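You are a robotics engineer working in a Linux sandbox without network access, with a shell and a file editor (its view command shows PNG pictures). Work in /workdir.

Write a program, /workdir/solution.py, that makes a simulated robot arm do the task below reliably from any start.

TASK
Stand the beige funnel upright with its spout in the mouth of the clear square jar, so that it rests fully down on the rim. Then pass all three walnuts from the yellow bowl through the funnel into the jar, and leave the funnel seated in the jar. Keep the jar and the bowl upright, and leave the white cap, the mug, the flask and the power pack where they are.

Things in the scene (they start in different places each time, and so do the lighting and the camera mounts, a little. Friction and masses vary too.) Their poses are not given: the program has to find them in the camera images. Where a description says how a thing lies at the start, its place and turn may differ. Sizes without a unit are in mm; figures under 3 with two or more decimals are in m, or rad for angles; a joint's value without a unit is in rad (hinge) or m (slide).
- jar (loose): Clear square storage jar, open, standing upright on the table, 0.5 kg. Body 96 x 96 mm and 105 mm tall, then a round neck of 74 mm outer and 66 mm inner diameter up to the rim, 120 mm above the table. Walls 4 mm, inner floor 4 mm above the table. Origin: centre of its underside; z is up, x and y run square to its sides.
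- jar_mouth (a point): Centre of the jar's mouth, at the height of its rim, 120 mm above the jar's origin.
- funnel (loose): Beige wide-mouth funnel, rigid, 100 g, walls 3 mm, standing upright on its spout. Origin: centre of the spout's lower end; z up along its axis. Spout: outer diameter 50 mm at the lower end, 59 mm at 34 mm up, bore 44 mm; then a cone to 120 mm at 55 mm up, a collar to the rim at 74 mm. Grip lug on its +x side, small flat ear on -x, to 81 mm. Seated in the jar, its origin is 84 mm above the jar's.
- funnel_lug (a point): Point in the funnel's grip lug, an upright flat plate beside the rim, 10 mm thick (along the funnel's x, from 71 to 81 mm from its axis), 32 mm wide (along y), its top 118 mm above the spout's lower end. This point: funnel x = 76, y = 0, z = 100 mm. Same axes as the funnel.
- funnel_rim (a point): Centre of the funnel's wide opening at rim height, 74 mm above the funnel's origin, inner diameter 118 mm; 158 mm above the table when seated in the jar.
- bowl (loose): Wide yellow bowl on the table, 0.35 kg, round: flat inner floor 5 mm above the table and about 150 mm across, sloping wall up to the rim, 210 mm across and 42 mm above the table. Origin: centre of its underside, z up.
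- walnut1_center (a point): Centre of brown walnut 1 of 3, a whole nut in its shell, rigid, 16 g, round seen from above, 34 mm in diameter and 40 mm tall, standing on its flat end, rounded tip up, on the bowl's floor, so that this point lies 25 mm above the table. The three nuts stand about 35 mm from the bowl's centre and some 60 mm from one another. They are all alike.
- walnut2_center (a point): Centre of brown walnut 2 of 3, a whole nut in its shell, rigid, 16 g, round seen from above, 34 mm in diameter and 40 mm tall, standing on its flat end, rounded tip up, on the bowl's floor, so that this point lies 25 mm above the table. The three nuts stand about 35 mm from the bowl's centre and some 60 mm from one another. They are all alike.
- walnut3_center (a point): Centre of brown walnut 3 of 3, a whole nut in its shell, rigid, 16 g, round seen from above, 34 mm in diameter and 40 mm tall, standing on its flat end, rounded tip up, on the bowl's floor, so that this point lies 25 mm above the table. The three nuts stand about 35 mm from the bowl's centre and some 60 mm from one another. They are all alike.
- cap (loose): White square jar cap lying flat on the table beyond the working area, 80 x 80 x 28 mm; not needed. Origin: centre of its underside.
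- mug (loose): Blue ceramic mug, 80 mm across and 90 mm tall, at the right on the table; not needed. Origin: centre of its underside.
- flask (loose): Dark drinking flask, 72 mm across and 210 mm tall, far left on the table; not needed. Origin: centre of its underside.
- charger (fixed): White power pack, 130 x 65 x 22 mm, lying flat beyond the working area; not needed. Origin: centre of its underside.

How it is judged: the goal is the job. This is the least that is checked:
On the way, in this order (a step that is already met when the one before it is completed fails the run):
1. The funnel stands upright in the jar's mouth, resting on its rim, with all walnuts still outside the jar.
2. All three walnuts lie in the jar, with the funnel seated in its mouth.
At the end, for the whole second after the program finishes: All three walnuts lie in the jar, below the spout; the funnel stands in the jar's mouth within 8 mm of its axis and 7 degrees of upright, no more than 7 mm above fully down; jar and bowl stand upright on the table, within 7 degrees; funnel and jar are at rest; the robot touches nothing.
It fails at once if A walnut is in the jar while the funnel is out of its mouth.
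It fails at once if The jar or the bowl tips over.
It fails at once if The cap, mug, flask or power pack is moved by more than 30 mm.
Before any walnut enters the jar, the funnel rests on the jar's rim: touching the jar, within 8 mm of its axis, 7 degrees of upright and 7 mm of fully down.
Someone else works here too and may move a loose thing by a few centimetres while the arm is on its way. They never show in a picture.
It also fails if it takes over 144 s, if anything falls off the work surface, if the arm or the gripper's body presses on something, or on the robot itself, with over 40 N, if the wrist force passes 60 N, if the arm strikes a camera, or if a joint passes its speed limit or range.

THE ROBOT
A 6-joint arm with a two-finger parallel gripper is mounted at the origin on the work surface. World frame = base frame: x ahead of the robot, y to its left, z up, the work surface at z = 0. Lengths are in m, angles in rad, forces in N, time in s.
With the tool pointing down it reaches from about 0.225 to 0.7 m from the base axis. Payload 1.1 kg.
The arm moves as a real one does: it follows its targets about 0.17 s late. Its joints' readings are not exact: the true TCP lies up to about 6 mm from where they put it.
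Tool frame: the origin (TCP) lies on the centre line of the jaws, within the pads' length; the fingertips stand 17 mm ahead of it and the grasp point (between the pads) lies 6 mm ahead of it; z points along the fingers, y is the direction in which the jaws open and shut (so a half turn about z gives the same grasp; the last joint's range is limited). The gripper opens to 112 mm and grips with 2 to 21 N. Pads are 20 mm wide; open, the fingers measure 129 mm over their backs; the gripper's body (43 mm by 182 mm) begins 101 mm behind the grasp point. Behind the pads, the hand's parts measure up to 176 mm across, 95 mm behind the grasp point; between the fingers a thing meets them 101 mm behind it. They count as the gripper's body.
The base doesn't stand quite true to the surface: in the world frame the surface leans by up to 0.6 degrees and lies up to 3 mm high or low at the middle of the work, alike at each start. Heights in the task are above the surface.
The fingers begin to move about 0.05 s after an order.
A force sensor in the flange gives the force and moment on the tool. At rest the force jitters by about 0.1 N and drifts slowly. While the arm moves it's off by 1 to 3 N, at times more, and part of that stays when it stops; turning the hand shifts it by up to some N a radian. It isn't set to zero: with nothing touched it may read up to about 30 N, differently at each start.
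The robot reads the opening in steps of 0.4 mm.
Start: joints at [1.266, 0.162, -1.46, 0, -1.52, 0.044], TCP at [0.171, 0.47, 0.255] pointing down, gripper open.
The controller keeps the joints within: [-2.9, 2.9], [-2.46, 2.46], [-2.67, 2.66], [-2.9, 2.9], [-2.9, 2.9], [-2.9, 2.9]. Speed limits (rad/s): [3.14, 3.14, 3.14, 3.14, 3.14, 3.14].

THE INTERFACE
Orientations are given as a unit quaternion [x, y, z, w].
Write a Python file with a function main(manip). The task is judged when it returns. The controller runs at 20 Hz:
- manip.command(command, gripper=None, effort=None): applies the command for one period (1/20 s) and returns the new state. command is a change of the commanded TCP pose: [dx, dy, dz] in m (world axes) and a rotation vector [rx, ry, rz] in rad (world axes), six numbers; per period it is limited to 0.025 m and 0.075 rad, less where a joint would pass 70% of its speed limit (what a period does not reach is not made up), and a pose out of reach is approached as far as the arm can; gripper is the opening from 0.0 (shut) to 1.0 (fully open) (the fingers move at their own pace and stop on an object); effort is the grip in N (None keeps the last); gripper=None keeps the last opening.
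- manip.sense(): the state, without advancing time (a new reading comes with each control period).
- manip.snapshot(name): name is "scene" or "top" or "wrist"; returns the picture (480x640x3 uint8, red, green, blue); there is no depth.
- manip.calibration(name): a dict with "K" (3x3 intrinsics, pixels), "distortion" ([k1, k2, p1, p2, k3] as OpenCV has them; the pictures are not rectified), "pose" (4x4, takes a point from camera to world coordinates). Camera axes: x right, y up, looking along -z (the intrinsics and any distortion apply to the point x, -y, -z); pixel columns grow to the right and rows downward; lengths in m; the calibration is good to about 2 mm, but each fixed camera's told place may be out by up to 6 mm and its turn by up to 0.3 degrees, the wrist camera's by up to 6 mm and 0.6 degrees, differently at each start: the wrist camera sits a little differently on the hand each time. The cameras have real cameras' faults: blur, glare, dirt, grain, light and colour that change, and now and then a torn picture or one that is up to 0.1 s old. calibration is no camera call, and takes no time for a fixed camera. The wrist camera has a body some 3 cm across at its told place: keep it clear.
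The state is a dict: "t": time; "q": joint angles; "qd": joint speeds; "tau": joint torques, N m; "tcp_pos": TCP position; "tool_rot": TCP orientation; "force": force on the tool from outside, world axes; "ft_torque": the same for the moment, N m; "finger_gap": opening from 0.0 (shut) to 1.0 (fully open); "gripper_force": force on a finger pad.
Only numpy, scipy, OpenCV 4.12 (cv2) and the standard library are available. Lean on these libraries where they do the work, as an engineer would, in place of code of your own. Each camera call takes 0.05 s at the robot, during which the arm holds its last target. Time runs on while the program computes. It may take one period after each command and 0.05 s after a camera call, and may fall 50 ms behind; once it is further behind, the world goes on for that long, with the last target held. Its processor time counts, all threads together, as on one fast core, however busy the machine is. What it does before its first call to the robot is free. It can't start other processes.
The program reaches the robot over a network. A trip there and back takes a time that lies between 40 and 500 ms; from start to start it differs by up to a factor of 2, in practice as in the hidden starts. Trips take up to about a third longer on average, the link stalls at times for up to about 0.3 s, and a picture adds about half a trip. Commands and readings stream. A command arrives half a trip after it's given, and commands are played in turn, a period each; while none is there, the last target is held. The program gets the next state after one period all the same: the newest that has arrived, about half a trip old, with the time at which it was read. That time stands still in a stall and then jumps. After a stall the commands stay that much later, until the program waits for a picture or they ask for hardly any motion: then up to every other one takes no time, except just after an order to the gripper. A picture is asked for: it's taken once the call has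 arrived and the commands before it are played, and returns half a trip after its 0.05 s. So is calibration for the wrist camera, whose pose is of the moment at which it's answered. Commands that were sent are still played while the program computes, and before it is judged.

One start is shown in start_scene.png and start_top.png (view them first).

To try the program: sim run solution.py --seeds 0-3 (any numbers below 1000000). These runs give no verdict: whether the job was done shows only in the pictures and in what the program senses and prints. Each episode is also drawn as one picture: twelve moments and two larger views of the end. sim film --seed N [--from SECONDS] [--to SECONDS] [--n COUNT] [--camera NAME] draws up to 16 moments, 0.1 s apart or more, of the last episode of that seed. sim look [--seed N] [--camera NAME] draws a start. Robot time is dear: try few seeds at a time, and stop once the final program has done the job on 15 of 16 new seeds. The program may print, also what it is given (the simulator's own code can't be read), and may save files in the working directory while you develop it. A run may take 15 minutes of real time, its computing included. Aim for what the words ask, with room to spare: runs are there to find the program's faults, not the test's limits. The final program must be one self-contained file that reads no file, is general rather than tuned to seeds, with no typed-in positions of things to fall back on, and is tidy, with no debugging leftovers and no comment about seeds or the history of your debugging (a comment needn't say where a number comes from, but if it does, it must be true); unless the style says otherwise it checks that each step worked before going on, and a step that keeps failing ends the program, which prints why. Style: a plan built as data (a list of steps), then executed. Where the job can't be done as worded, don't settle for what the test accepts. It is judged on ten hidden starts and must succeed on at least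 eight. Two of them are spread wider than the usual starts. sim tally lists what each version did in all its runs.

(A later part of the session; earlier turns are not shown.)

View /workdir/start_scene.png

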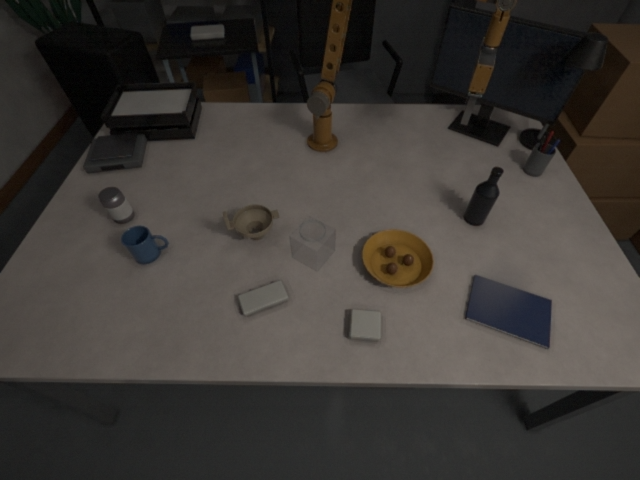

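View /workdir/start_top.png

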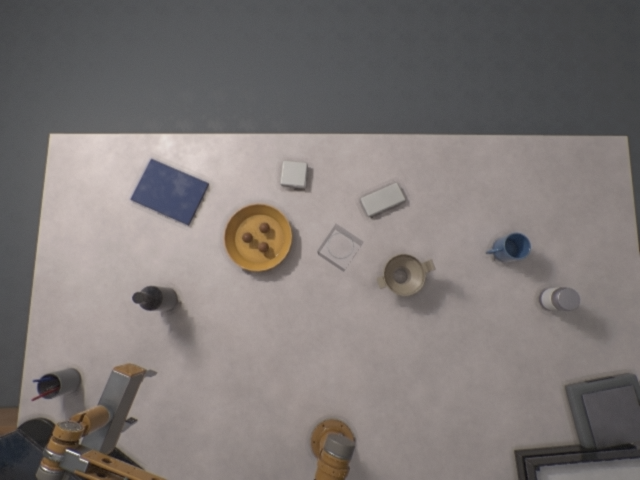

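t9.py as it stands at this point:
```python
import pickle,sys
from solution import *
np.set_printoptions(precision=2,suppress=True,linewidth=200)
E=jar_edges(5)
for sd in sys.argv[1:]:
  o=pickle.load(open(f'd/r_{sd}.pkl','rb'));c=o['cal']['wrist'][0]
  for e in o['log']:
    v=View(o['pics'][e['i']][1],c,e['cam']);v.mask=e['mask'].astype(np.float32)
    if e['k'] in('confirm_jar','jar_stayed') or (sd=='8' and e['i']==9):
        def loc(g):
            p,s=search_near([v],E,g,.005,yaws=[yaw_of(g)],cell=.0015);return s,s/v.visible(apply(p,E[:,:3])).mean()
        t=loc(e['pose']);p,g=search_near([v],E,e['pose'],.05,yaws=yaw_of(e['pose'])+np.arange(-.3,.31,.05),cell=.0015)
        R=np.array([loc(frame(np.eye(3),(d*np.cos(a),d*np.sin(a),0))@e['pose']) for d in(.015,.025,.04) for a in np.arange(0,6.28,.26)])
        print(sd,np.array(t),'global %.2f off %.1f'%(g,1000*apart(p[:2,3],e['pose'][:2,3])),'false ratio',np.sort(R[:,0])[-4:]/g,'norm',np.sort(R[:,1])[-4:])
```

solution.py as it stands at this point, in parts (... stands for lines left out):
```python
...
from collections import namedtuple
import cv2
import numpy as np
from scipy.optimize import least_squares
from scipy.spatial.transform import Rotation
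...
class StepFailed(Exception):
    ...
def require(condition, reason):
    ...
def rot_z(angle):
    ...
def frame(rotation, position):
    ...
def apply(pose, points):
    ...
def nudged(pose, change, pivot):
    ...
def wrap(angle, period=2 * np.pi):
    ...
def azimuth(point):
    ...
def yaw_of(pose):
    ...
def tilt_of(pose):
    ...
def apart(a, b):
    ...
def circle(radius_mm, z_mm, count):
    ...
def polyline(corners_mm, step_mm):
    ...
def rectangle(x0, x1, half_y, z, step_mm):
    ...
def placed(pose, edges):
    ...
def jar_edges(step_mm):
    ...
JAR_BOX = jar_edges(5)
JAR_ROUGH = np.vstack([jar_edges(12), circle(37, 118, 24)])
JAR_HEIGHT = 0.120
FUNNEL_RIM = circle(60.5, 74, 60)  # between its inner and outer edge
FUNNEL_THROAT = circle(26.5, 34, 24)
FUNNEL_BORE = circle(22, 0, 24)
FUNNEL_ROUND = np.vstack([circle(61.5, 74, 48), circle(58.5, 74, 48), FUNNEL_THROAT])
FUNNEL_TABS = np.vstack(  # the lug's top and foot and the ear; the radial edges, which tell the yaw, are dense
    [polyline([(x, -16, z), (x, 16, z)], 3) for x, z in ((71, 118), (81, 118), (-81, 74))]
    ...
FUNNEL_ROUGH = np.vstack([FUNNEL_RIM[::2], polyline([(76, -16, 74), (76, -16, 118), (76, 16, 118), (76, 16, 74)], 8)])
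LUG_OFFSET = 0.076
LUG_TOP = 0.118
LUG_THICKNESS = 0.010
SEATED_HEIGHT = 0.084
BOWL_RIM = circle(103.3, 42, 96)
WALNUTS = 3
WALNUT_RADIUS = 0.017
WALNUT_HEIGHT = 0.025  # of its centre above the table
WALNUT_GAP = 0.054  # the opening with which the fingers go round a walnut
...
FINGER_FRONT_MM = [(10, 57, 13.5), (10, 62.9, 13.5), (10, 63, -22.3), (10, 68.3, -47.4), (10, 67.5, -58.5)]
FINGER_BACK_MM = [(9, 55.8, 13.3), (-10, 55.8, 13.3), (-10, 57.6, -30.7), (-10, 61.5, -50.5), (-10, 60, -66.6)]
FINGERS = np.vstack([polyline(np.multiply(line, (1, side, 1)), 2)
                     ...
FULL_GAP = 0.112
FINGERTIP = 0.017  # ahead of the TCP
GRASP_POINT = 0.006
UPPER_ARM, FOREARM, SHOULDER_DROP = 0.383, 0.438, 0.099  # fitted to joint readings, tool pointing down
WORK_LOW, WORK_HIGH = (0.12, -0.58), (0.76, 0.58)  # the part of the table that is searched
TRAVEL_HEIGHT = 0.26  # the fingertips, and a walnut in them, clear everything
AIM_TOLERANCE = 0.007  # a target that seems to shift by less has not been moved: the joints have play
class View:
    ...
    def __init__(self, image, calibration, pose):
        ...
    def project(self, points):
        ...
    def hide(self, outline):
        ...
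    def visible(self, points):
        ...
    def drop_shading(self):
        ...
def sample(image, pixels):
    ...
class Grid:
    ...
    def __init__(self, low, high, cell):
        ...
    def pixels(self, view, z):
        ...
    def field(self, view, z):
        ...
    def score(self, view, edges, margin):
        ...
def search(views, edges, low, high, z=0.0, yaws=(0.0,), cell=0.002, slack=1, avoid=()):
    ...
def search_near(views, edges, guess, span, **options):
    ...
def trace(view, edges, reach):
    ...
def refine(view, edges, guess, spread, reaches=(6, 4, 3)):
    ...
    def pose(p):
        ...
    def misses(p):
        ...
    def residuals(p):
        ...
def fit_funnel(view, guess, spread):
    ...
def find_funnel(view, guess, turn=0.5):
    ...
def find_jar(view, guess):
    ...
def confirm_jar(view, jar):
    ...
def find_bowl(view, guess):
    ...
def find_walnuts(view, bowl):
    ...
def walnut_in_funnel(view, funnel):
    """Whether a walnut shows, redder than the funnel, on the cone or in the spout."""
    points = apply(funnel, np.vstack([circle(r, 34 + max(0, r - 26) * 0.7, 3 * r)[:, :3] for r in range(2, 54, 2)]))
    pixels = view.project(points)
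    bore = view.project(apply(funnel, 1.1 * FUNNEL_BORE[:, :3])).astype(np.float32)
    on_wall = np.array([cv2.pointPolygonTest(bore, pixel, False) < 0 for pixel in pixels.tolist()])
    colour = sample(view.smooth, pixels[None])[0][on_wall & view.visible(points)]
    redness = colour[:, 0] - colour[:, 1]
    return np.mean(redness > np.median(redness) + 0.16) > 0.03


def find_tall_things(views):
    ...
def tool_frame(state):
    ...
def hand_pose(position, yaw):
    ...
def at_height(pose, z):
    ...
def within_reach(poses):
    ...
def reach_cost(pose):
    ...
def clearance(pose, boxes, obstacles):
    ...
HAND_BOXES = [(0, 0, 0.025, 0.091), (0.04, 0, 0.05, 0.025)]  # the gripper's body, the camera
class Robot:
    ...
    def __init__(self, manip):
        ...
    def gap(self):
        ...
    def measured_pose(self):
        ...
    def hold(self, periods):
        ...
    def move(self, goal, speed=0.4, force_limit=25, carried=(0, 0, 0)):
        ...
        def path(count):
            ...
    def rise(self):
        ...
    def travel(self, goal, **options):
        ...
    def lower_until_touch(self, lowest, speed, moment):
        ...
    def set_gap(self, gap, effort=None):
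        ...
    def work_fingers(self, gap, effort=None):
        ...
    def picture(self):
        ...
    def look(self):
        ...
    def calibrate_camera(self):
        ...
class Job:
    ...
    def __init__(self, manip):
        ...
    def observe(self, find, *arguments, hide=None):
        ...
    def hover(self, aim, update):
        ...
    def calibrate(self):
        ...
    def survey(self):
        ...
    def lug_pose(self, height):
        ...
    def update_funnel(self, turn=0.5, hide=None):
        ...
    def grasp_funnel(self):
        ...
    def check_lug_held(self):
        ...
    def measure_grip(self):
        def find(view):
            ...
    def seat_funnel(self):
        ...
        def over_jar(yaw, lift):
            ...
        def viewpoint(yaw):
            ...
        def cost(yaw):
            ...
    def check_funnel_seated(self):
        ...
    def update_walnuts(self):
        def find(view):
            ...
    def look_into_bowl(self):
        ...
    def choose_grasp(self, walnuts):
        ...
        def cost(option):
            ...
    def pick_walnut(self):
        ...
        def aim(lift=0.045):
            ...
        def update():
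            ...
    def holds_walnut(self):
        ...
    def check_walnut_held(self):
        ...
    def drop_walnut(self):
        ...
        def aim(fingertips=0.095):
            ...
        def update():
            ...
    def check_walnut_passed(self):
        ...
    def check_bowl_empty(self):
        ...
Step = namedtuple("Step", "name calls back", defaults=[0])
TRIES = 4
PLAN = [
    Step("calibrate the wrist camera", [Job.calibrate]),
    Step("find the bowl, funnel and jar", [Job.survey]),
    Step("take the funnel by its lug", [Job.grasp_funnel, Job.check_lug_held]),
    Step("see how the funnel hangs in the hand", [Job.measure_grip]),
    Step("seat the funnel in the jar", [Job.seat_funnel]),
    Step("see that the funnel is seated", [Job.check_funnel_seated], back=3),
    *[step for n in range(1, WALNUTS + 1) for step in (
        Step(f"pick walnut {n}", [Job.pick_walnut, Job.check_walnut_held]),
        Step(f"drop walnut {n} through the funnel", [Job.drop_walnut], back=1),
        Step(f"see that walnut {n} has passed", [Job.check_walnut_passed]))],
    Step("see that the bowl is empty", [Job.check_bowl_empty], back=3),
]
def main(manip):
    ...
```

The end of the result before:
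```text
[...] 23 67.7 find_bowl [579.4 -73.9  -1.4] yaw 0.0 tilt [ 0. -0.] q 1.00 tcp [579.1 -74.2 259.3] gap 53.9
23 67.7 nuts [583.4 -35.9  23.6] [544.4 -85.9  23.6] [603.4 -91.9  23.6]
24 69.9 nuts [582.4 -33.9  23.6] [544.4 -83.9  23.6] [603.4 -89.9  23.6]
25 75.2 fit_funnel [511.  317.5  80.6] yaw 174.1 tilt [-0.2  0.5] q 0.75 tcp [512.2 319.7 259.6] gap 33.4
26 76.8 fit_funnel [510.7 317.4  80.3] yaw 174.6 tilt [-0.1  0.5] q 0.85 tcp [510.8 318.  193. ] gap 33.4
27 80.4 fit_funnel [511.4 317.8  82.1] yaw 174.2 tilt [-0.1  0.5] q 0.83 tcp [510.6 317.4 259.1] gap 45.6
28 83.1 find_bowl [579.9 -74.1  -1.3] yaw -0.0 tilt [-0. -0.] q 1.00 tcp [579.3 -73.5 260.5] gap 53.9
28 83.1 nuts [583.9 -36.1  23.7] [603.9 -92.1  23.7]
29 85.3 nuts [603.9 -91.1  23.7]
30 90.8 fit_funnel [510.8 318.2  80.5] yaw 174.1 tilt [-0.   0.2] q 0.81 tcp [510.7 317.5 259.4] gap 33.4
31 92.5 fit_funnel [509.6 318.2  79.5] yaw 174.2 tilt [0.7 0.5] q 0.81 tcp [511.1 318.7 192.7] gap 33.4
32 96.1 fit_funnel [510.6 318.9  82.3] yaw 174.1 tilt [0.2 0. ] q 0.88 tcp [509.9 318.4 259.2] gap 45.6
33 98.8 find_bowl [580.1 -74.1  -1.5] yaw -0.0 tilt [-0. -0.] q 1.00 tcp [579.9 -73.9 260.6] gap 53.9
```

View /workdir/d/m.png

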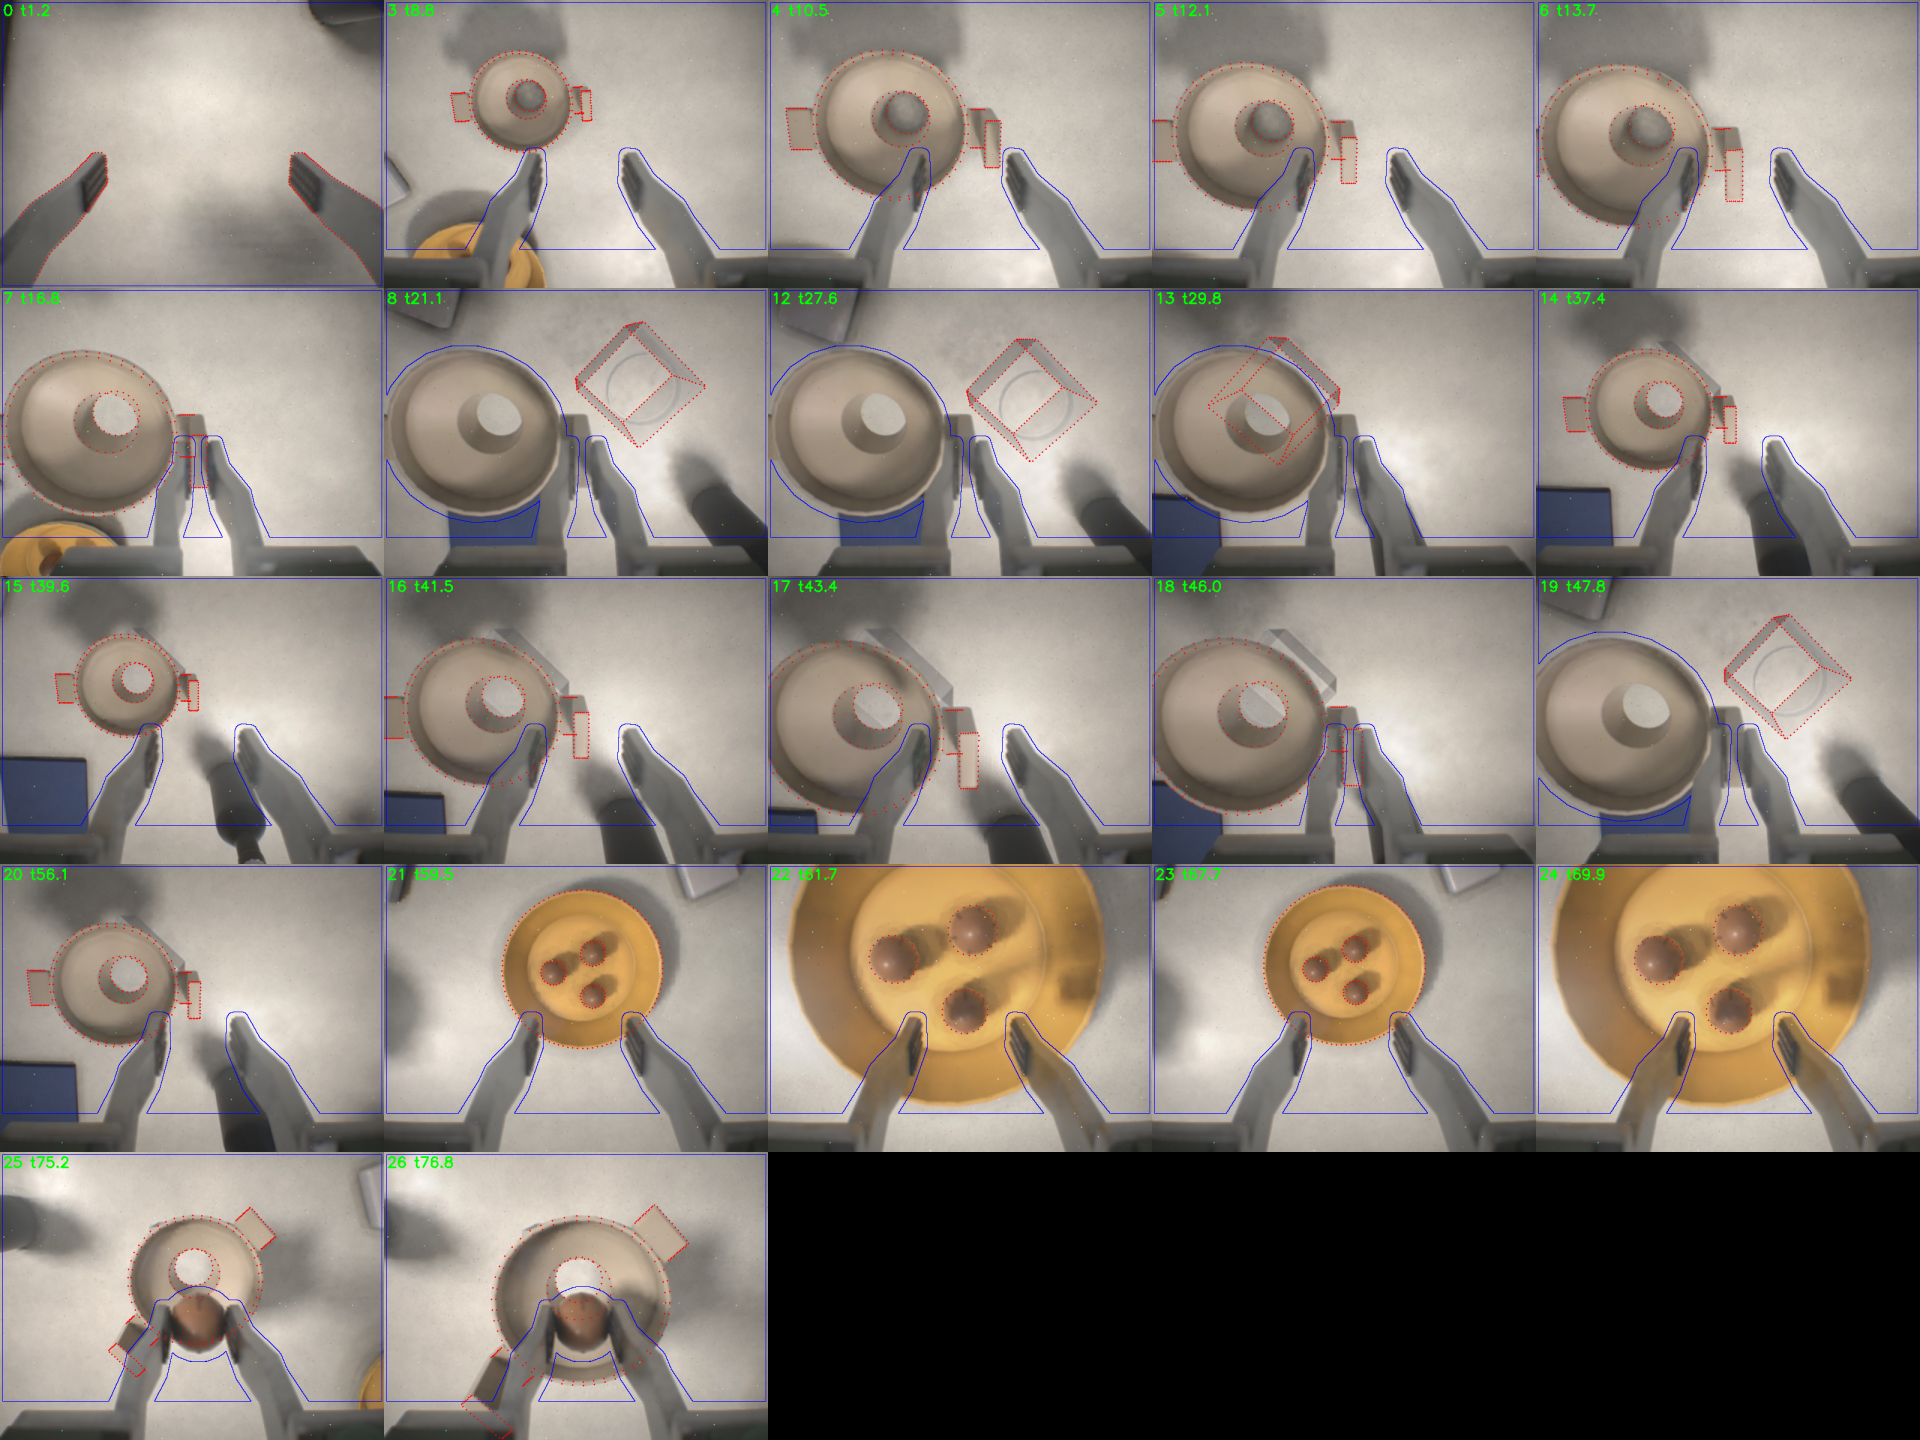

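```bash
cd /workdir; sed -n '100,150p;565,860p' solution.py; awk 'length>120' solution.py; python3 -m pyflakes solution.py 2>&1 | head
```

```text
    return np.vstack([rectangle(-48, 48, 48, 0, step_mm), rectangle(-48, 48, 48, 105, step_mm), *uprights])


# ---------------------------------------------------------------------------- things and robot

JAR_BOX = jar_edges(5)
JAR_ROUGH = np.vstack([jar_edges(12), circle(37, 118, 24)])
JAR_HEIGHT = 0.120

FUNNEL_RIM = circle(60.5, 74, 60)  # between its inner and outer edge
FUNNEL_THROAT = circle(26.5, 34, 24)
FUNNEL_BORE = circle(22, 0, 24)
FUNNEL_ROUND = np.vstack([circle(61.5, 74, 48), circle(58.5, 74, 48), FUNNEL_THROAT])
FUNNEL_TABS = np.vstack(  # the lug's top and foot and the ear; the radial edges, which tell the yaw, are dense
    [polyline([(x, -16, z), (x, 16, z)], 3) for x, z in ((71, 118), (81, 118), (-81, 74))]
    + [polyline([(x0, side * y, z), (x1, side * y, z)], 1.2) for side in (1, -1)
       for x0, x1, y, z in ((71, 81, 16, 118), (63, 75, 16, 72), (-64, -81, 17, 74))])
FUNNEL_ROUGH = np.vstack([FUNNEL_RIM[::2], polyline([(76, -16, 74), (76, -16, 118), (76, 16, 118), (76, 16, 74)], 8)])
LUG_OFFSET = 0.076
LUG_TOP = 0.118
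LUG_THICKNESS = 0.010
SEATED_HEIGHT = 0.084

BOWL_RIM = circle(103.3, 42, 96)
WALNUTS = 3
WALNUT_RADIUS = 0.017
WALNUT_HEIGHT = 0.025  # of its centre above the table
WALNUT_GAP = 0.054  # the opening with which the fingers go round a walnut

# Outline of the open +y finger as the wrist camera sees it, in the tool frame, fitted to wrist pictures.
FINGER_FRONT_MM = [(10, 57, 13.5), (10, 62.9, 13.5), (10, 63, -22.3), (10, 68.3, -47.4), (10, 67.5, -58.5)]
FINGER_BACK_MM = [(9, 55.8, 13.3), (-10, 55.8, 13.3), (-10, 57.6, -30.7), (-10, 61.5, -50.5), (-10, 60, -66.6)]
FINGERS = np.vstack([polyline(np.multiply(line, (1, side, 1)), 2)
                     for line in (FINGER_FRONT_MM, FINGER_BACK_MM) for side in (1, -1)])
FULL_GAP = 0.112
FINGERTIP = 0.017  # ahead of the TCP
GRASP_POINT = 0.006
UPPER_ARM, FOREARM, SHOULDER_DROP = 0.383, 0.438, 0.099  # fitted to joint readings, tool pointing down
WORK_LOW, WORK_HIGH = (0.12, -0.58), (0.76, 0.58)  # the part of the table that is searched
TRAVEL_HEIGHT = 0.26  # the fingertips, and a walnut in them, clear everything
AIM_TOLERANCE = 0.007  # a target that seems to shift by less has not been moved: the joints have play


# ---------------------------------------------------------------------------- vision

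class View:
    """A picture, the camera that took it, and a mask of the pixels that can be used."""

    def __init__(self, image, calibration, pose):
        self.image, self.pose = cv2.medianBlur(image, 3), np.array(pose, float)
        self.K = np.array(calibration["K"], float)
            self.view = self.robot.look()
            if hide is not None:
                self.view.hide(apply(tool_frame(self.robot.state), hide))
            try:
                return find(self.view, *arguments)
            except StepFailed:
                if not tries_left:
                    raise

    def hover(self, aim, update):
        """Go to the hand pose aim() and call update() to look, until looking no longer changes the aim."""
        for _ in range(4):
            goal = aim()
            self.robot.move(goal)
            update()
            if apart(aim(), goal) < AIM_TOLERANCE:
                return
        raise StepFailed("the target does not stay in one place")

    # Finding things

    def calibrate(self):
        self.robot.calibrate_camera()

    def survey(self):
        views = []
        for name in ("top", "scene"):
            calibration = self.manip.calibration(name)
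            views.append(View(self.manip.snapshot(name), calibration, calibration["pose"]))
        found, taken = [], [((0, 0), 0.22)]  # nothing to be handled stands at the robot's foot
        for name, edges, yaws, least, room in (("bowl", BOWL_RIM[::2], (0.0,), 0.65, 0.14),
                                               ("funnel", FUNNEL_RIM, (0.0,), 0.5, 0.10),
                                               ("jar", JAR_ROUGH, np.radians(np.arange(0, 90, 7.5)), 0.25, 0)):
            pose, score = search(views, edges, WORK_LOW, WORK_HIGH, yaws=yaws, cell=0.003, slack=3, avoid=taken)
            require(score > least, f"the {name} is not found (match {score:.2f})")
            found.append(pose)
            taken.append((pose[:2, 3], room))
        self.bowl, funnel, self.jar = found
        self.funnel, _ = search_near(views, FUNNEL_ROUGH, funnel, 0.012, yaws=np.radians(np.arange(0, 360, 5)))
        self.tall_things = [(x, y, 0.025) for x, y in find_tall_things(views)
                            if min(apart((x, y), pose[:2, 3]) for pose in found) > 0.11]

    # The funnel

    def lug_pose(self, height):
        """The hand pose with its grasp point at that height on the lug, the last joint well within its range."""
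        point = apply(self.funnel, (LUG_OFFSET, 0, height + GRASP_POINT))
        across = yaw_of(self.funnel) + np.pi / 2
        middle = azimuth(point) + 0.5 * (self.robot.pose[3] - azimuth(self.robot.pose))
        return hand_pose(point, middle + wrap(across - middle, np.pi))

    def update_funnel(self, turn=0.5, hide=None):
        self.funnel = self.observe(find_funnel, self.funnel, turn, hide=hide)

    def grasp_funnel(self):
        robot = self.robot
        robot.work_fingers(0.05)
        above = LUG_TOP + 0.012 + FINGERTIP - GRASP_POINT
        overview = TRAVEL_HEIGHT + max(0, self.funnel[2, 3])
        robot.travel(at_height(self.lug_pose(above), overview))
        self.update_funnel(np.pi)
        if np.linalg.norm((self.lug_pose(above) - robot.pose)[[0, 1, 3]] * (1, 1, 0.1)) > 0.04:
            robot.move(at_height(self.lug_pose(above), overview))
        self.hover(lambda: self.lug_pose(above), self.update_funnel)
        # Next to the flask only the lug's top is taken, which keeps the gripper's body above the flask.
        cramped = clearance(robot.pose, HAND_BOXES, self.tall_things) < 0
        height = LUG_TOP - (0.002 if cramped else 0.016)
        robot.move(self.lug_pose(height), 0.08, force_limit=12)
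        seen = self.observe(find_funnel, self.funnel, 0.03)
        if apart(seen[:2, 3], self.funnel[:2, 3]) > 0.010:
            self.funnel = seen
            raise StepFailed("the lug is no longer between the fingers")
        robot.work_fingers(0, effort=21)
        self.check_lug_held()
        self.grip = np.linalg.inv(tool_frame(robot.state)) @ self.funnel
        self.grip[1, 3] -= apply(self.grip, (LUG_OFFSET, 0, height))[1]  # the fingers have centred the lug
        robot.move(at_height(robot.pose, max(TRAVEL_HEIGHT, robot.pose[2] + 0.07)), 0.25)

    def check_lug_held(self):
        gap = self.robot.gap
        require(abs(gap - LUG_THICKNESS) < 0.004, f"the fingers are {gap * 1000:.0f} mm apart, not on the lug")

    def measure_grip(self):
        def find(view):
            tool = tool_frame(self.robot.state)
            pose, quality = fit_funnel(view, tool @ self.grip, (0.003, 0.003, 0.003, 0.04, 0.04, 0.01))
            require(quality > 0.42, f"the funnel is not seen in the hand (match {quality:.2f})")
            return np.linalg.inv(tool) @ pose

        self.grip = self.observe(find)

    def seat_funnel(self):
        robot = self.robot
        spout = apply(self.grip, (0, 0, 0.025)) * (1, -1, -1)  # in the hand's level frame
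        beside = np.array([0.015, -0.065 * np.sign(spout[1]), 0])  # where the jar shows next to the funnel

        def over_jar(yaw, lift):
            return hand_pose(self.jar[:3, 3] + (0, 0, SEATED_HEIGHT + 0.025 + lift) - rot_z(yaw) @ spout, yaw)

        def viewpoint(yaw):
            return at_height(hand_pose(self.jar[:3, 3] - rot_z(yaw) @ beside, yaw), TRAVEL_HEIGHT)

        def cost(yaw):
            seat, view = over_jar(yaw, 0), viewpoint(yaw)
            swept = [(spout[0], spout[1], 0.06, 0.085), *HAND_BOXES]
            room = min(clearance(pose, swept, self.tall_things) for pose in (seat, view))
            return (reach_cost(seat) + reach_cost(view) + 100 * max(0, 0.05 - room)
                    + 20 * max(0, 0.27 - apart(seat, self.bowl[:2, 3])) + 0.3 * abs(view[3] - robot.pose[3]))

        outline = apply(self.grip, circle(63, 74, 24)[:, :3])
        robot.rise()
        yaw = min(np.arange(0, 2 * np.pi, 0.1), key=cost)
        robot.travel(viewpoint(yaw), speed=0.35, carried=spout)
        earlier, self.jar = self.jar, self.observe(find_jar, self.jar, hide=outline)
        stays_put = self.jar_approached and apart(earlier[:2, 3], self.jar[:2, 3]) < AIM_TOLERANCE
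        robot.move(at_height(over_jar(yaw, 0), TRAVEL_HEIGHT), 0.3)
        robot.move(over_jar(yaw, JAR_HEIGHT - SEATED_HEIGHT + 0.010))
        self.jar_approached = True
        if not stays_put:
            self.jar = self.observe(confirm_jar, self.jar, hide=outline)
        self.check_lug_held()
        seat = over_jar(yaw, 0)
        robot.move(at_height(seat, robot.pose[2]))
        early = robot.lower_until_touch(seat[2] + 0.005, 0.025, 0.2)
        require(early is None, "the spout touched the jar on its way in")
        touch = robot.lower_until_touch(seat[2] - 0.010, 0.006, 0.12)
        require(touch is not None, "the funnel did not come to rest on the rim")
        robot.move(at_height(seat, touch + 0.001))
        robot.hold(5)
        self.funnel = tool_frame(robot.state) @ self.grip
        self.funnel[:3, 3] = self.jar[:3, 3] + (0, 0, SEATED_HEIGHT)
        robot.work_fingers(0.04)
        robot.move(at_height(robot.pose, TRAVEL_HEIGHT + 0.02))

    def check_funnel_seated(self):
        self.update_funnel()
        height, tilt = self.funnel[2, 3] - self.jar[2, 3] - SEATED_HEIGHT, np.degrees(tilt_of(self.funnel))
        require(abs(height) < 0.007 and tilt < 5,
                f"the funnel stands {height * 1000:.0f} mm off its seat and leans {tilt:.1f} degrees")

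    # The walnuts

    def update_walnuts(self):
        def find(view):
            bowl = find_bowl(view, self.bowl)
            return bowl, find_walnuts(view, bowl)

        self.bowl, walnuts = self.observe(find)
        return walnuts

    def look_into_bowl(self):
        self.robot.set_gap(WALNUT_GAP)
        self.robot.travel(hand_pose(np.r_[self.bowl[:2, 3], TRAVEL_HEIGHT], azimuth(self.bowl[:2, 3])))
        return self.update_walnuts()

    def choose_grasp(self, walnuts):
        """The walnut and yaw that leave most room for the fingers and the hand, with little turning."""
        tabs = apply(self.funnel, [(0.072, 0, 0), (-0.072, 0, 0)])
        high = [(*self.funnel[:2, 3], 0.062), *[(x, y, 0.02) for x, y, _ in tabs], *self.tall_things]
        fingers = [(0, side * 0.031, 0.010, 0.005) for side in (1, -1)]

        def cost(option):
            walnut, yaw = option
            pose = hand_pose(walnut, yaw)
            others = [(x, y, WALNUT_RADIUS) for x, y, _ in walnuts if apart((x, y), walnut) > 0]
            outermost = max(apart(walnut + rot_z(yaw) @ (0, y, 0), self.bowl[:2, 3]) for y in (-0.036, 0.036))
            return (reach_cost(pose) + 100 * max(0, 0.05 - clearance(pose, HAND_BOXES, high))
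                    + 200 * max(0, 0.015 - clearance(pose, fingers, others)) + 100 * max(0, outermost - 0.075)
                    + 0.3 * abs(pose[3] - self.robot.pose[3]))

        return min(((walnut, yaw) for walnut in walnuts for yaw in np.arange(0, 2 * np.pi, 0.15)), key=cost)

    def pick_walnut(self):
        robot = self.robot
        if self.holds_walnut():
            return
        if robot.pose[2] < 0.1:
            robot.work_fingers(WALNUT_GAP)
        walnuts = self.look_into_bowl()
        require(walnuts, "no walnut is seen in the bowl")
        walnut, yaw = self.choose_grasp(walnuts)

        def aim(lift=0.045):
            return hand_pose(walnut + (0, 0, GRASP_POINT + 0.001 + lift), yaw)

        def update():
            nonlocal walnut
            seen = find_walnuts(robot.look(), self.bowl)
            require(seen, "the walnut is not seen from close by")
            nearest = min(seen, key=lambda other: apart(other, walnut))
            require(apart(nearest, walnut) < 0.012, "the walnut has been moved")
            walnut = nearest

        robot.move(at_height(aim(), TRAVEL_HEIGHT - 0.02))
        self.hover(aim, update)
        robot.move(aim(0), 0.08, force_limit=12)
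        robot.hold(3)
        robot.work_fingers(0, effort=10)

    def holds_walnut(self):
        return 0.027 < self.robot.gap < 0.043 and self.robot.state["gripper_force"] > 1

    def check_walnut_held(self):
        require(self.holds_walnut(), f"the fingers are {self.robot.gap * 1000:.0f} mm apart, not on a walnut")

    def drop_walnut(self):
        """Lower the walnut to the funnel's throat and let go, so that it falls straight through."""
        robot = self.robot
        yaw = robot.pose[3] - azimuth(robot.pose) + azimuth(self.funnel[:2, 3])
        walnut_outline = circle(21, 6, 16)[:, :3]

        def aim(fingertips=0.095):
            return hand_pose(apply(self.funnel, (0, 0, 0.034)) + (0, 0, fingertips - 0.034 + FINGERTIP), yaw)

        def update():
            self.update_funnel(hide=walnut_outline)

        robot.travel(at_height(aim(), TRAVEL_HEIGHT))
        update()
        self.hover(aim, update)
        self.check_walnut_held()
        robot.move(aim(0.049), 0.1, force_limit=12)
        robot.hold(5)
        robot.work_fingers(robot.gap + 0.012)
        robot.hold(4)
        robot.rise()

    def check_walnut_passed(self):
        self.check_funnel_seated()
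        require(not walnut_in_funnel(self.view, self.funnel), "a walnut is caught in the funnel")

    def check_bowl_empty(self):
        left = len(self.look_into_bowl())
        require(left == 0, f"{left} walnut(s) are still in the bowl")


# A step's actions and checks run in order. If one fails, the plan goes on from `back` steps earlier.
Step = namedtuple("Step", "name calls back", defaults=[0])
TRIES = 4

PLAN = [
    Step("calibrate the wrist camera", [Job.calibrate]),
    Step("find the bowl, funnel and jar", [Job.survey]),
    Step("take the funnel by its lug", [Job.grasp_funnel, Job.check_lug_held]),
    Step("see how the funnel hangs in the hand", [Job.measure_grip]),
    Step("seat the funnel in the jar", [Job.seat_funnel]),
    Step("see that the funnel is seated", [Job.check_funnel_seated], back=3),
    *[step for n in range(1, WALNUTS + 1) for step in (
        Step(f"pick walnut {n}", [Job.pick_walnut, Job.check_walnut_held]),
        Step(f"drop walnut {n} through the funnel", [Job.drop_walnut], back=1),
        Step(f"see that walnut {n} has passed", [Job.check_walnut_passed]))],
    Step("see that the bowl is empty", [Job.check_bowl_empty], back=3),
]


def main(manip):
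    job = Job(manip)
    failures = [0] * len(PLAN)
    index = 0
    while index < len(PLAN):
        step = PLAN[index]
        try:
            for call in step.calls:
                call(job)
        except StepFailed as reason:
            failures[index] += 1
            print(f"{manip.sense()['t']:5.1f} s  failed to {step.name}: {reason}")
            if failures[index] == TRIES:
                print("Giving up: this step keeps failing.")
                return
            index -= step.back
        else:
            print(f"{manip.sense()['t']:5.1f} s  done: {step.name}")
            index += 1
    print("The funnel is seated and all walnuts have passed through it.")
```

```bash
cd /workdir; cat > t11.py <<'E'
import pickle,sys,inspect
import solution as S
from solution import *
ns=dict(vars(S));exec(inspect.getsource(walnut_in_funnel).replace(" > 0.03",""),ns);f=ns['walnut_in_funnel']
for sd in sys.argv[1:]:
  o=pickle.load(open(f'd/r_{sd}.pkl','rb'));c=o['cal']['wrist'][0];N=[];P=[]
  for e in o['log']:
    im,st=o['pics'][e['i']][1:]
    if e['k']=='nuts' and e['nuts'] and st['tcp_pos'][2]<.1:
        u=View(im,c,e['cam']).project(e['nuts'][0]);nut=cv2.getRectSubPix(im,(72,72),tuple(u))
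    if e['k']=='fit_funnel' and .39<st['finger_gap']<.43:
        v=View(im,c,e['cam']);v.mask=e['mask'].astype(np.float32);N.append(f(v,e['pose']))
        for p in((0,0,.035),(.03,0,.06)):
            u=v.project(apply(e['pose'],p)).astype(int);x=im.copy();m=cv2.circle(np.zeros((50,50),np.uint8),(25,25),24,1,-1)>0
            x[u[1]-25:u[1]+25,u[0]-25:u[0]+25][m]=cv2.resize(nut,(50,50))[m];w=View(x,c,e['cam']);w.mask=v.mask;P.append(f(w,e['pose']))
  print(sd,np.round(N,3),np.round(P,3))
E
python3 t11.py 8 12 11 18 19 7 9
```

```text
8 [0. 0. 0.] [0.001 0.06  0.    0.083 0.    0.067]
12 [0. 0. 0.] [0.    0.078 0.    0.078 0.    0.079]
11 [0. 0. 0.] [0.    0.081 0.    0.07  0.001 0.077]
18 [0. 0. 0.] [0.    0.077 0.    0.055 0.    0.081]
19 [0. 0. 0.] [0.001 0.077 0.    0.084 0.    0.079]
7 [0. 0. 0.] [0.    0.046 0.    0.06  0.    0.044]
9 [0. 0. 0.] [0.    0.048 0.    0.066 0.    0.045]
```

```bash
cd /workdir; sed -i 's/redder than the funnel, on the cone or in the spout\./redder than the funnel, on its cone./; s/+ 0.16) > 0.03$/+ 0.16) > 0.02/' solution.py; grep -n "0.16) >" solution.py; sim run solution.py --seeds 1001-1004 | grep -v " done: "
cat > ends.py <<'E'
import cv2,numpy as np,glob,sys
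out=[]
for s in sys.argv[1:]:
    f=sorted(glob.glob(f'pics/film_*_{s}.png'),key=lambda n:int(n.split('_')[1]))[-1];im=cv2.imread(f)
    t=np.hstack([cv2.resize(im[500:610,950:1150],(818,450),interpolation=cv2.INTER_CUBIC),im[675:1125]]);cv2.putText(t,s,(5,40),0,1.2,(0,0,255),2);out.append(t)
cv2.imwrite('d/m.png',np.vstack(out))
E
python3 ends.py 1001 1002 1003 1004
```

View /workdir/d/m.png

```text
372:    return np.mean(redness > np.median(redness) + 0.16) > 0.02
seed 1001: ran (93.28 s, 2.12 s of it while the program computed)
  peaks (forces smoothed over 0.04 s; joint_speed as a share of its limit): {'wrist_N': 6.99, 'joint_speed': 0.43}; upsets: ['funnel was moved 31 mm at 10.3 s']
  printed:
    The funnel is seated and all walnuts have passed through it.
seed 1002: ran (82.63 s, 1.92 s of it while the program computed)
  peaks (forces smoothed over 0.04 s; joint_speed as a share of its limit): {'wrist_N': 7.47, 'joint_speed': 0.41}
  printed:
    The funnel is seated and all walnuts have passed through it.
seed 1003: ran (79.46 s, 1.91 s of it while the program computed)
  peaks (forces smoothed over 0.04 s; joint_speed as a share of its limit): {'wrist_N': 5.47, 'joint_speed': 0.29}; upsets: ['funnel was moved 34 mm at 7.5 s']
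  printed:
    The funnel is seated and all walnuts have passed through it.
seed 1004: ran (83.03 s, 2.0 s of it while the program computed)
  peaks (forces smoothed over 0.04 s; joint_speed as a share of its limit): {'wrist_N': 7.44, 'joint_speed': 0.37}; upsets: ['funnel was moved 32 mm at 7.4 s']
  printed:
    The funnel is seated and all walnuts have passed through it.
seed 1001 drawn, picture: /workdir/pics/film_28_1001.png
seed 1002 drawn, picture: /workdir/pics/film_28_1002.png
seed 1003 drawn, picture: /workdir/pics/film_28_1003.png
seed 1004 drawn, picture: /workdir/pics/film_28_1004.png
4 run
```

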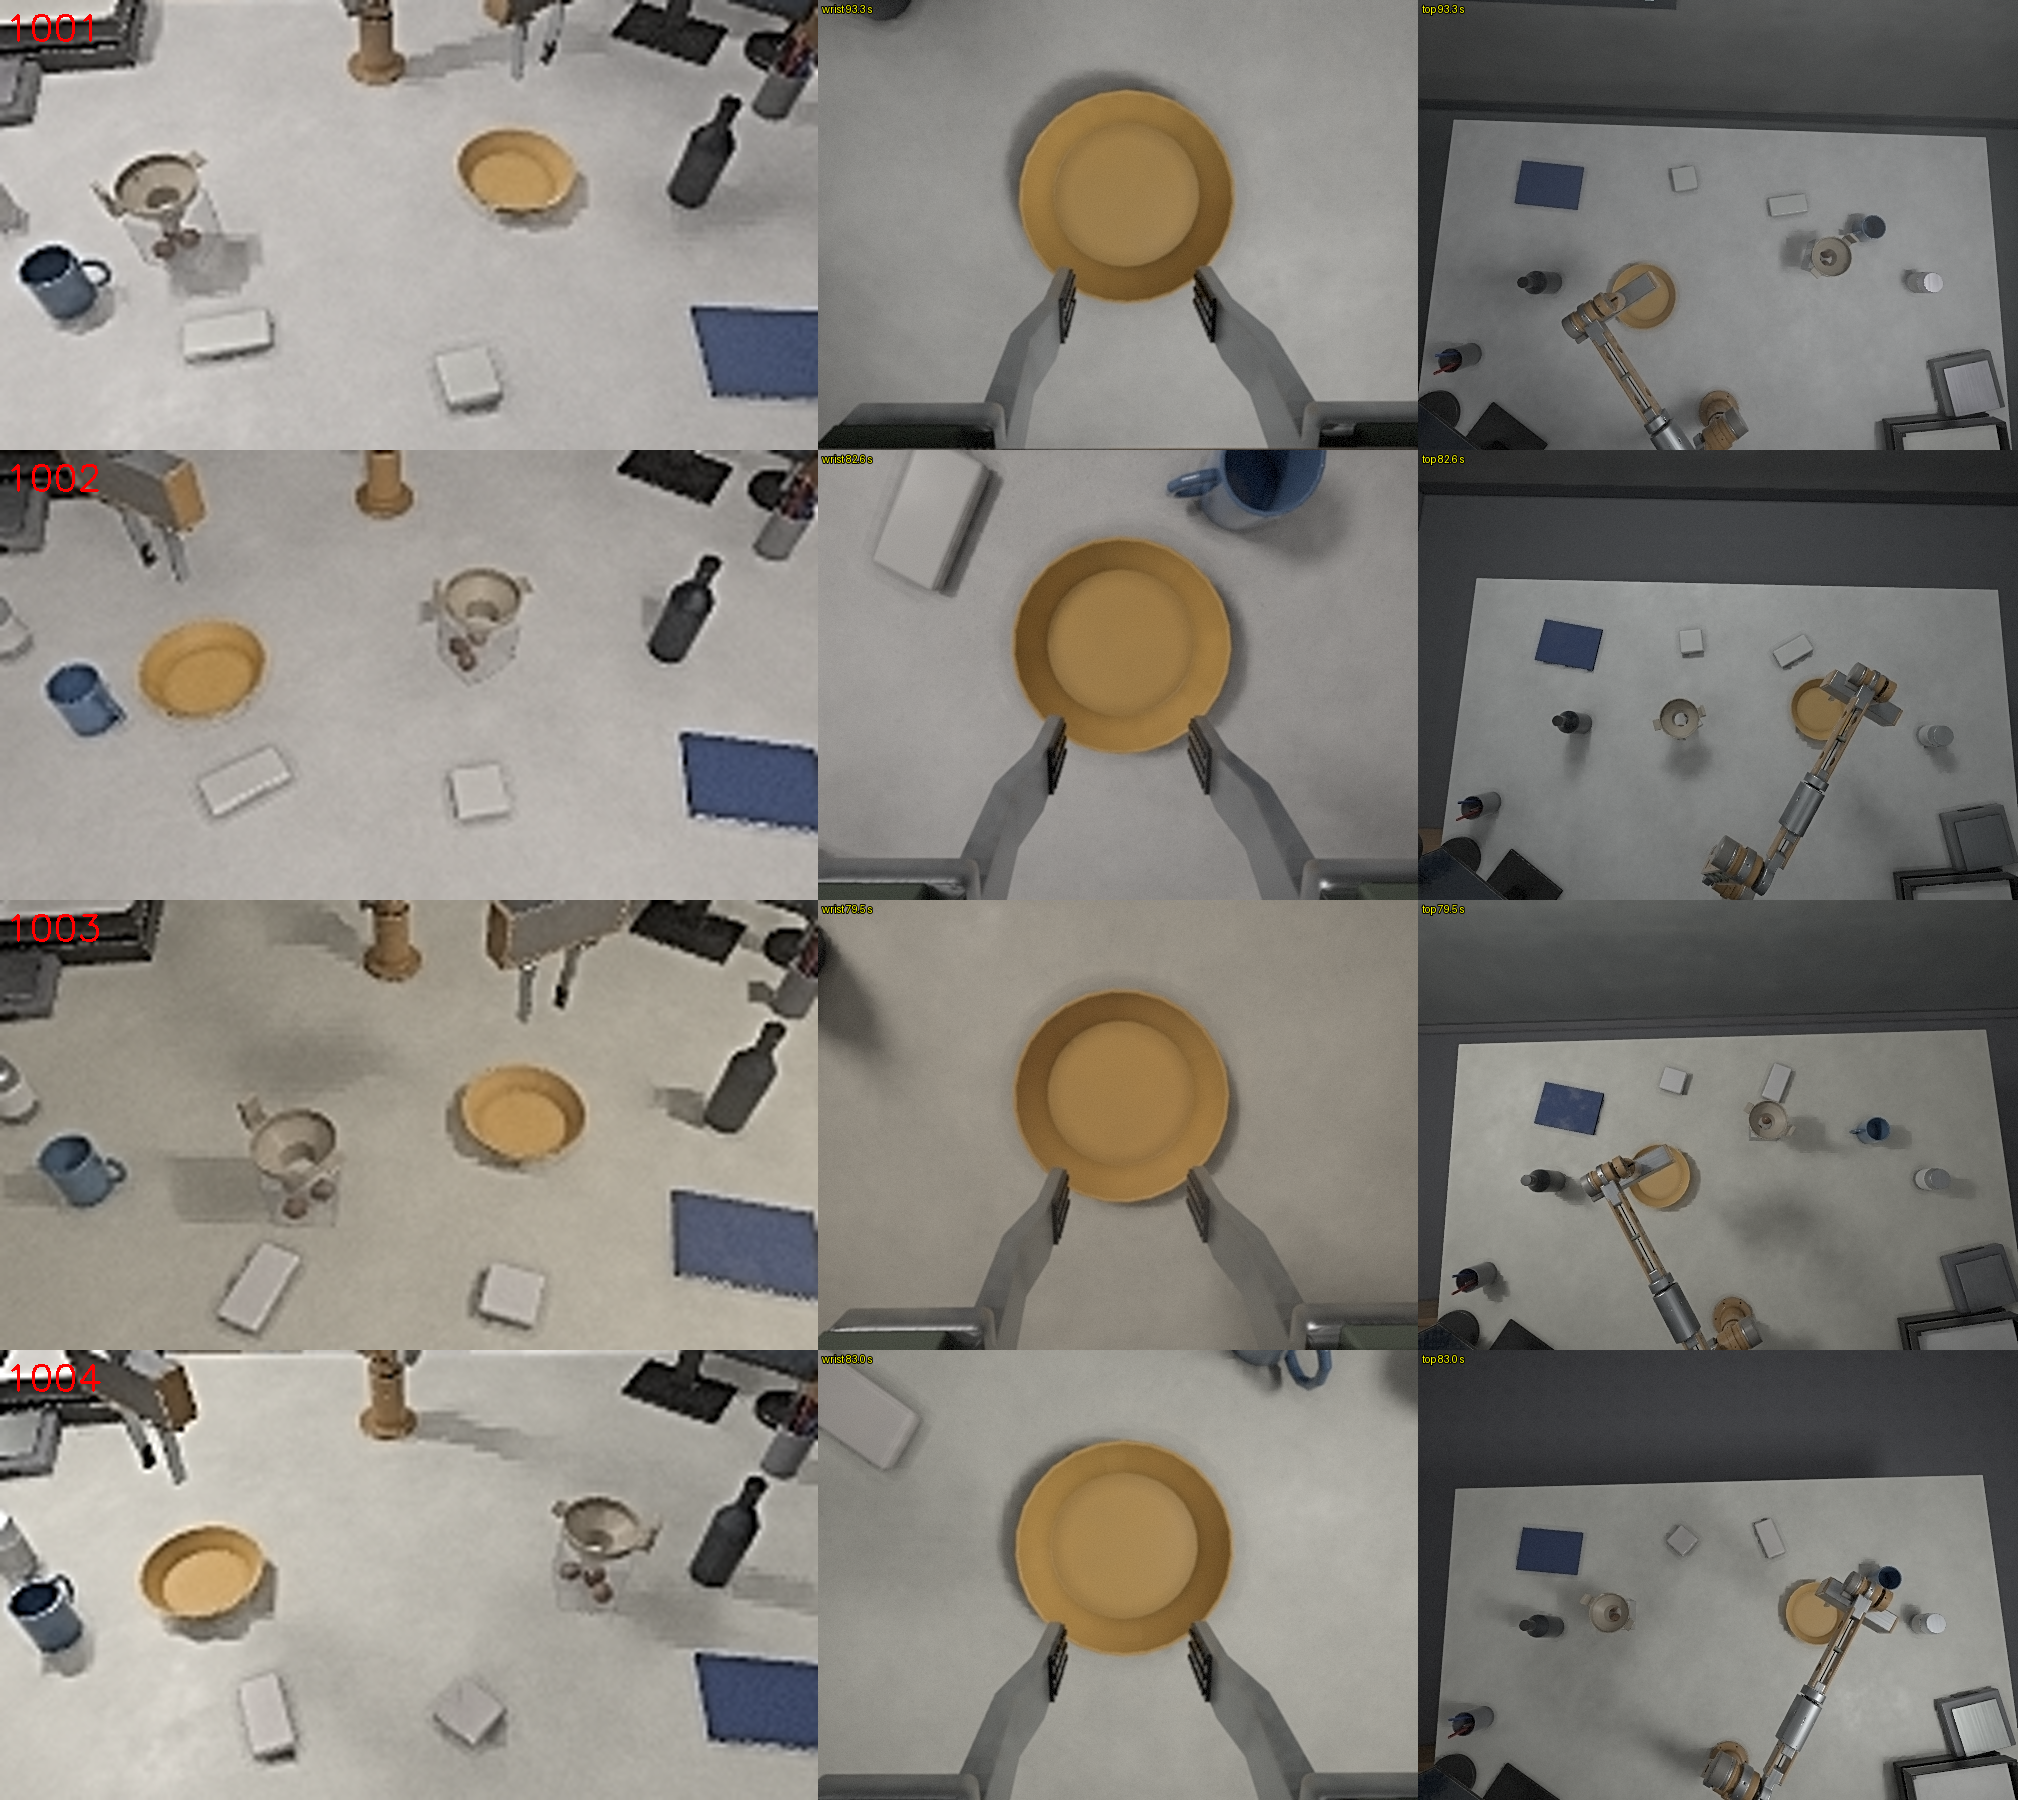

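```bash
cd /workdir; sim run solution.py --seeds 1005-1010 | grep -v " done: \|printed\|drawn"; sed -i 's/im\[675:1125\]\])/im[675:1125,600:]])/; s/cv2.imwrite.*/cv2.imwrite("d\/m.png",cv2.resize(np.vstack([np.hstack(out[i:i+2]) for i in range(0,len(out),2)]),None,fx=.7,fy=.7,interpolation=cv2.INTER_AREA))/' ends.py; python3 ends.py $(seq 1005 1010)
```

View /workdir/d/m.png

```text
seed 1005: ran (85.77 s, 1.91 s of it while the program computed)
  peaks (forces smoothed over 0.04 s; joint_speed as a share of its limit): {'wrist_N': 7.56, 'joint_speed': 0.4}
    The funnel is seated and all walnuts have passed through it.
seed 1006: ran (5.57 s)
  peaks (forces smoothed over 0.04 s; joint_speed as a share of its limit): {'wrist_N': 0.02, 'joint_speed': 0.0}
      1.2 s  failed to calibrate the wrist camera: the fingers are not recognised (match 0.47)
      2.2 s  failed to calibrate the wrist camera: the fingers are not recognised (match 0.48)
      3.1 s  failed to calibrate the wrist camera: the fingers are not recognised (match 0.48)
      4.1 s  failed to calibrate the wrist camera: the fingers are not recognised (match 0.48)
    Giving up: this step keeps failing.
seed 1007: ran (6.81 s)
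  peaks (forces smoothed over 0.04 s; joint_speed as a share of its limit): {'wrist_N': 0.02, 'joint_speed': 0.0}
      1.5 s  failed to calibrate the wrist camera: the fingers are not recognised (match 0.53)
      2.8 s  failed to calibrate the wrist camera: the fingers are not recognised (match 0.51)
      4.0 s  failed to calibrate the wrist camera: the fingers are not recognised (match 0.40)
      5.3 s  failed to calibrate the wrist camera: the fingers are not recognised (match 0.51)
    Giving up: this step keeps failing.
seed 1008: ran (77.43 s, 1.79 s of it while the program computed)
  peaks (forces smoothed over 0.04 s; joint_speed as a share of its limit): {'wrist_N': 7.38, 'joint_speed': 0.38}; upsets: ['funnel was moved 19 mm at 6.1 s']
    The funnel is seated and all walnuts have passed through it.
seed 1009: ran (81.74 s, 1.9 s of it while the program computed)
  peaks (forces smoothed over 0.04 s; joint_speed as a share of its limit): {'wrist_N': 8.27, 'joint_speed': 0.41}; upsets: ['funnel was moved 32 mm at 8.3 s']
    The funnel is seated and all walnuts have passed through it.
seed 1010: ran (86.46 s, 1.95 s of it while the program computed)
  peaks (forces smoothed over 0.04 s; joint_speed as a share of its limit): {'wrist_N': 7.73, 'joint_speed': 0.39}
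    The funnel is seated and all walnuts have passed through it.
6 run
```

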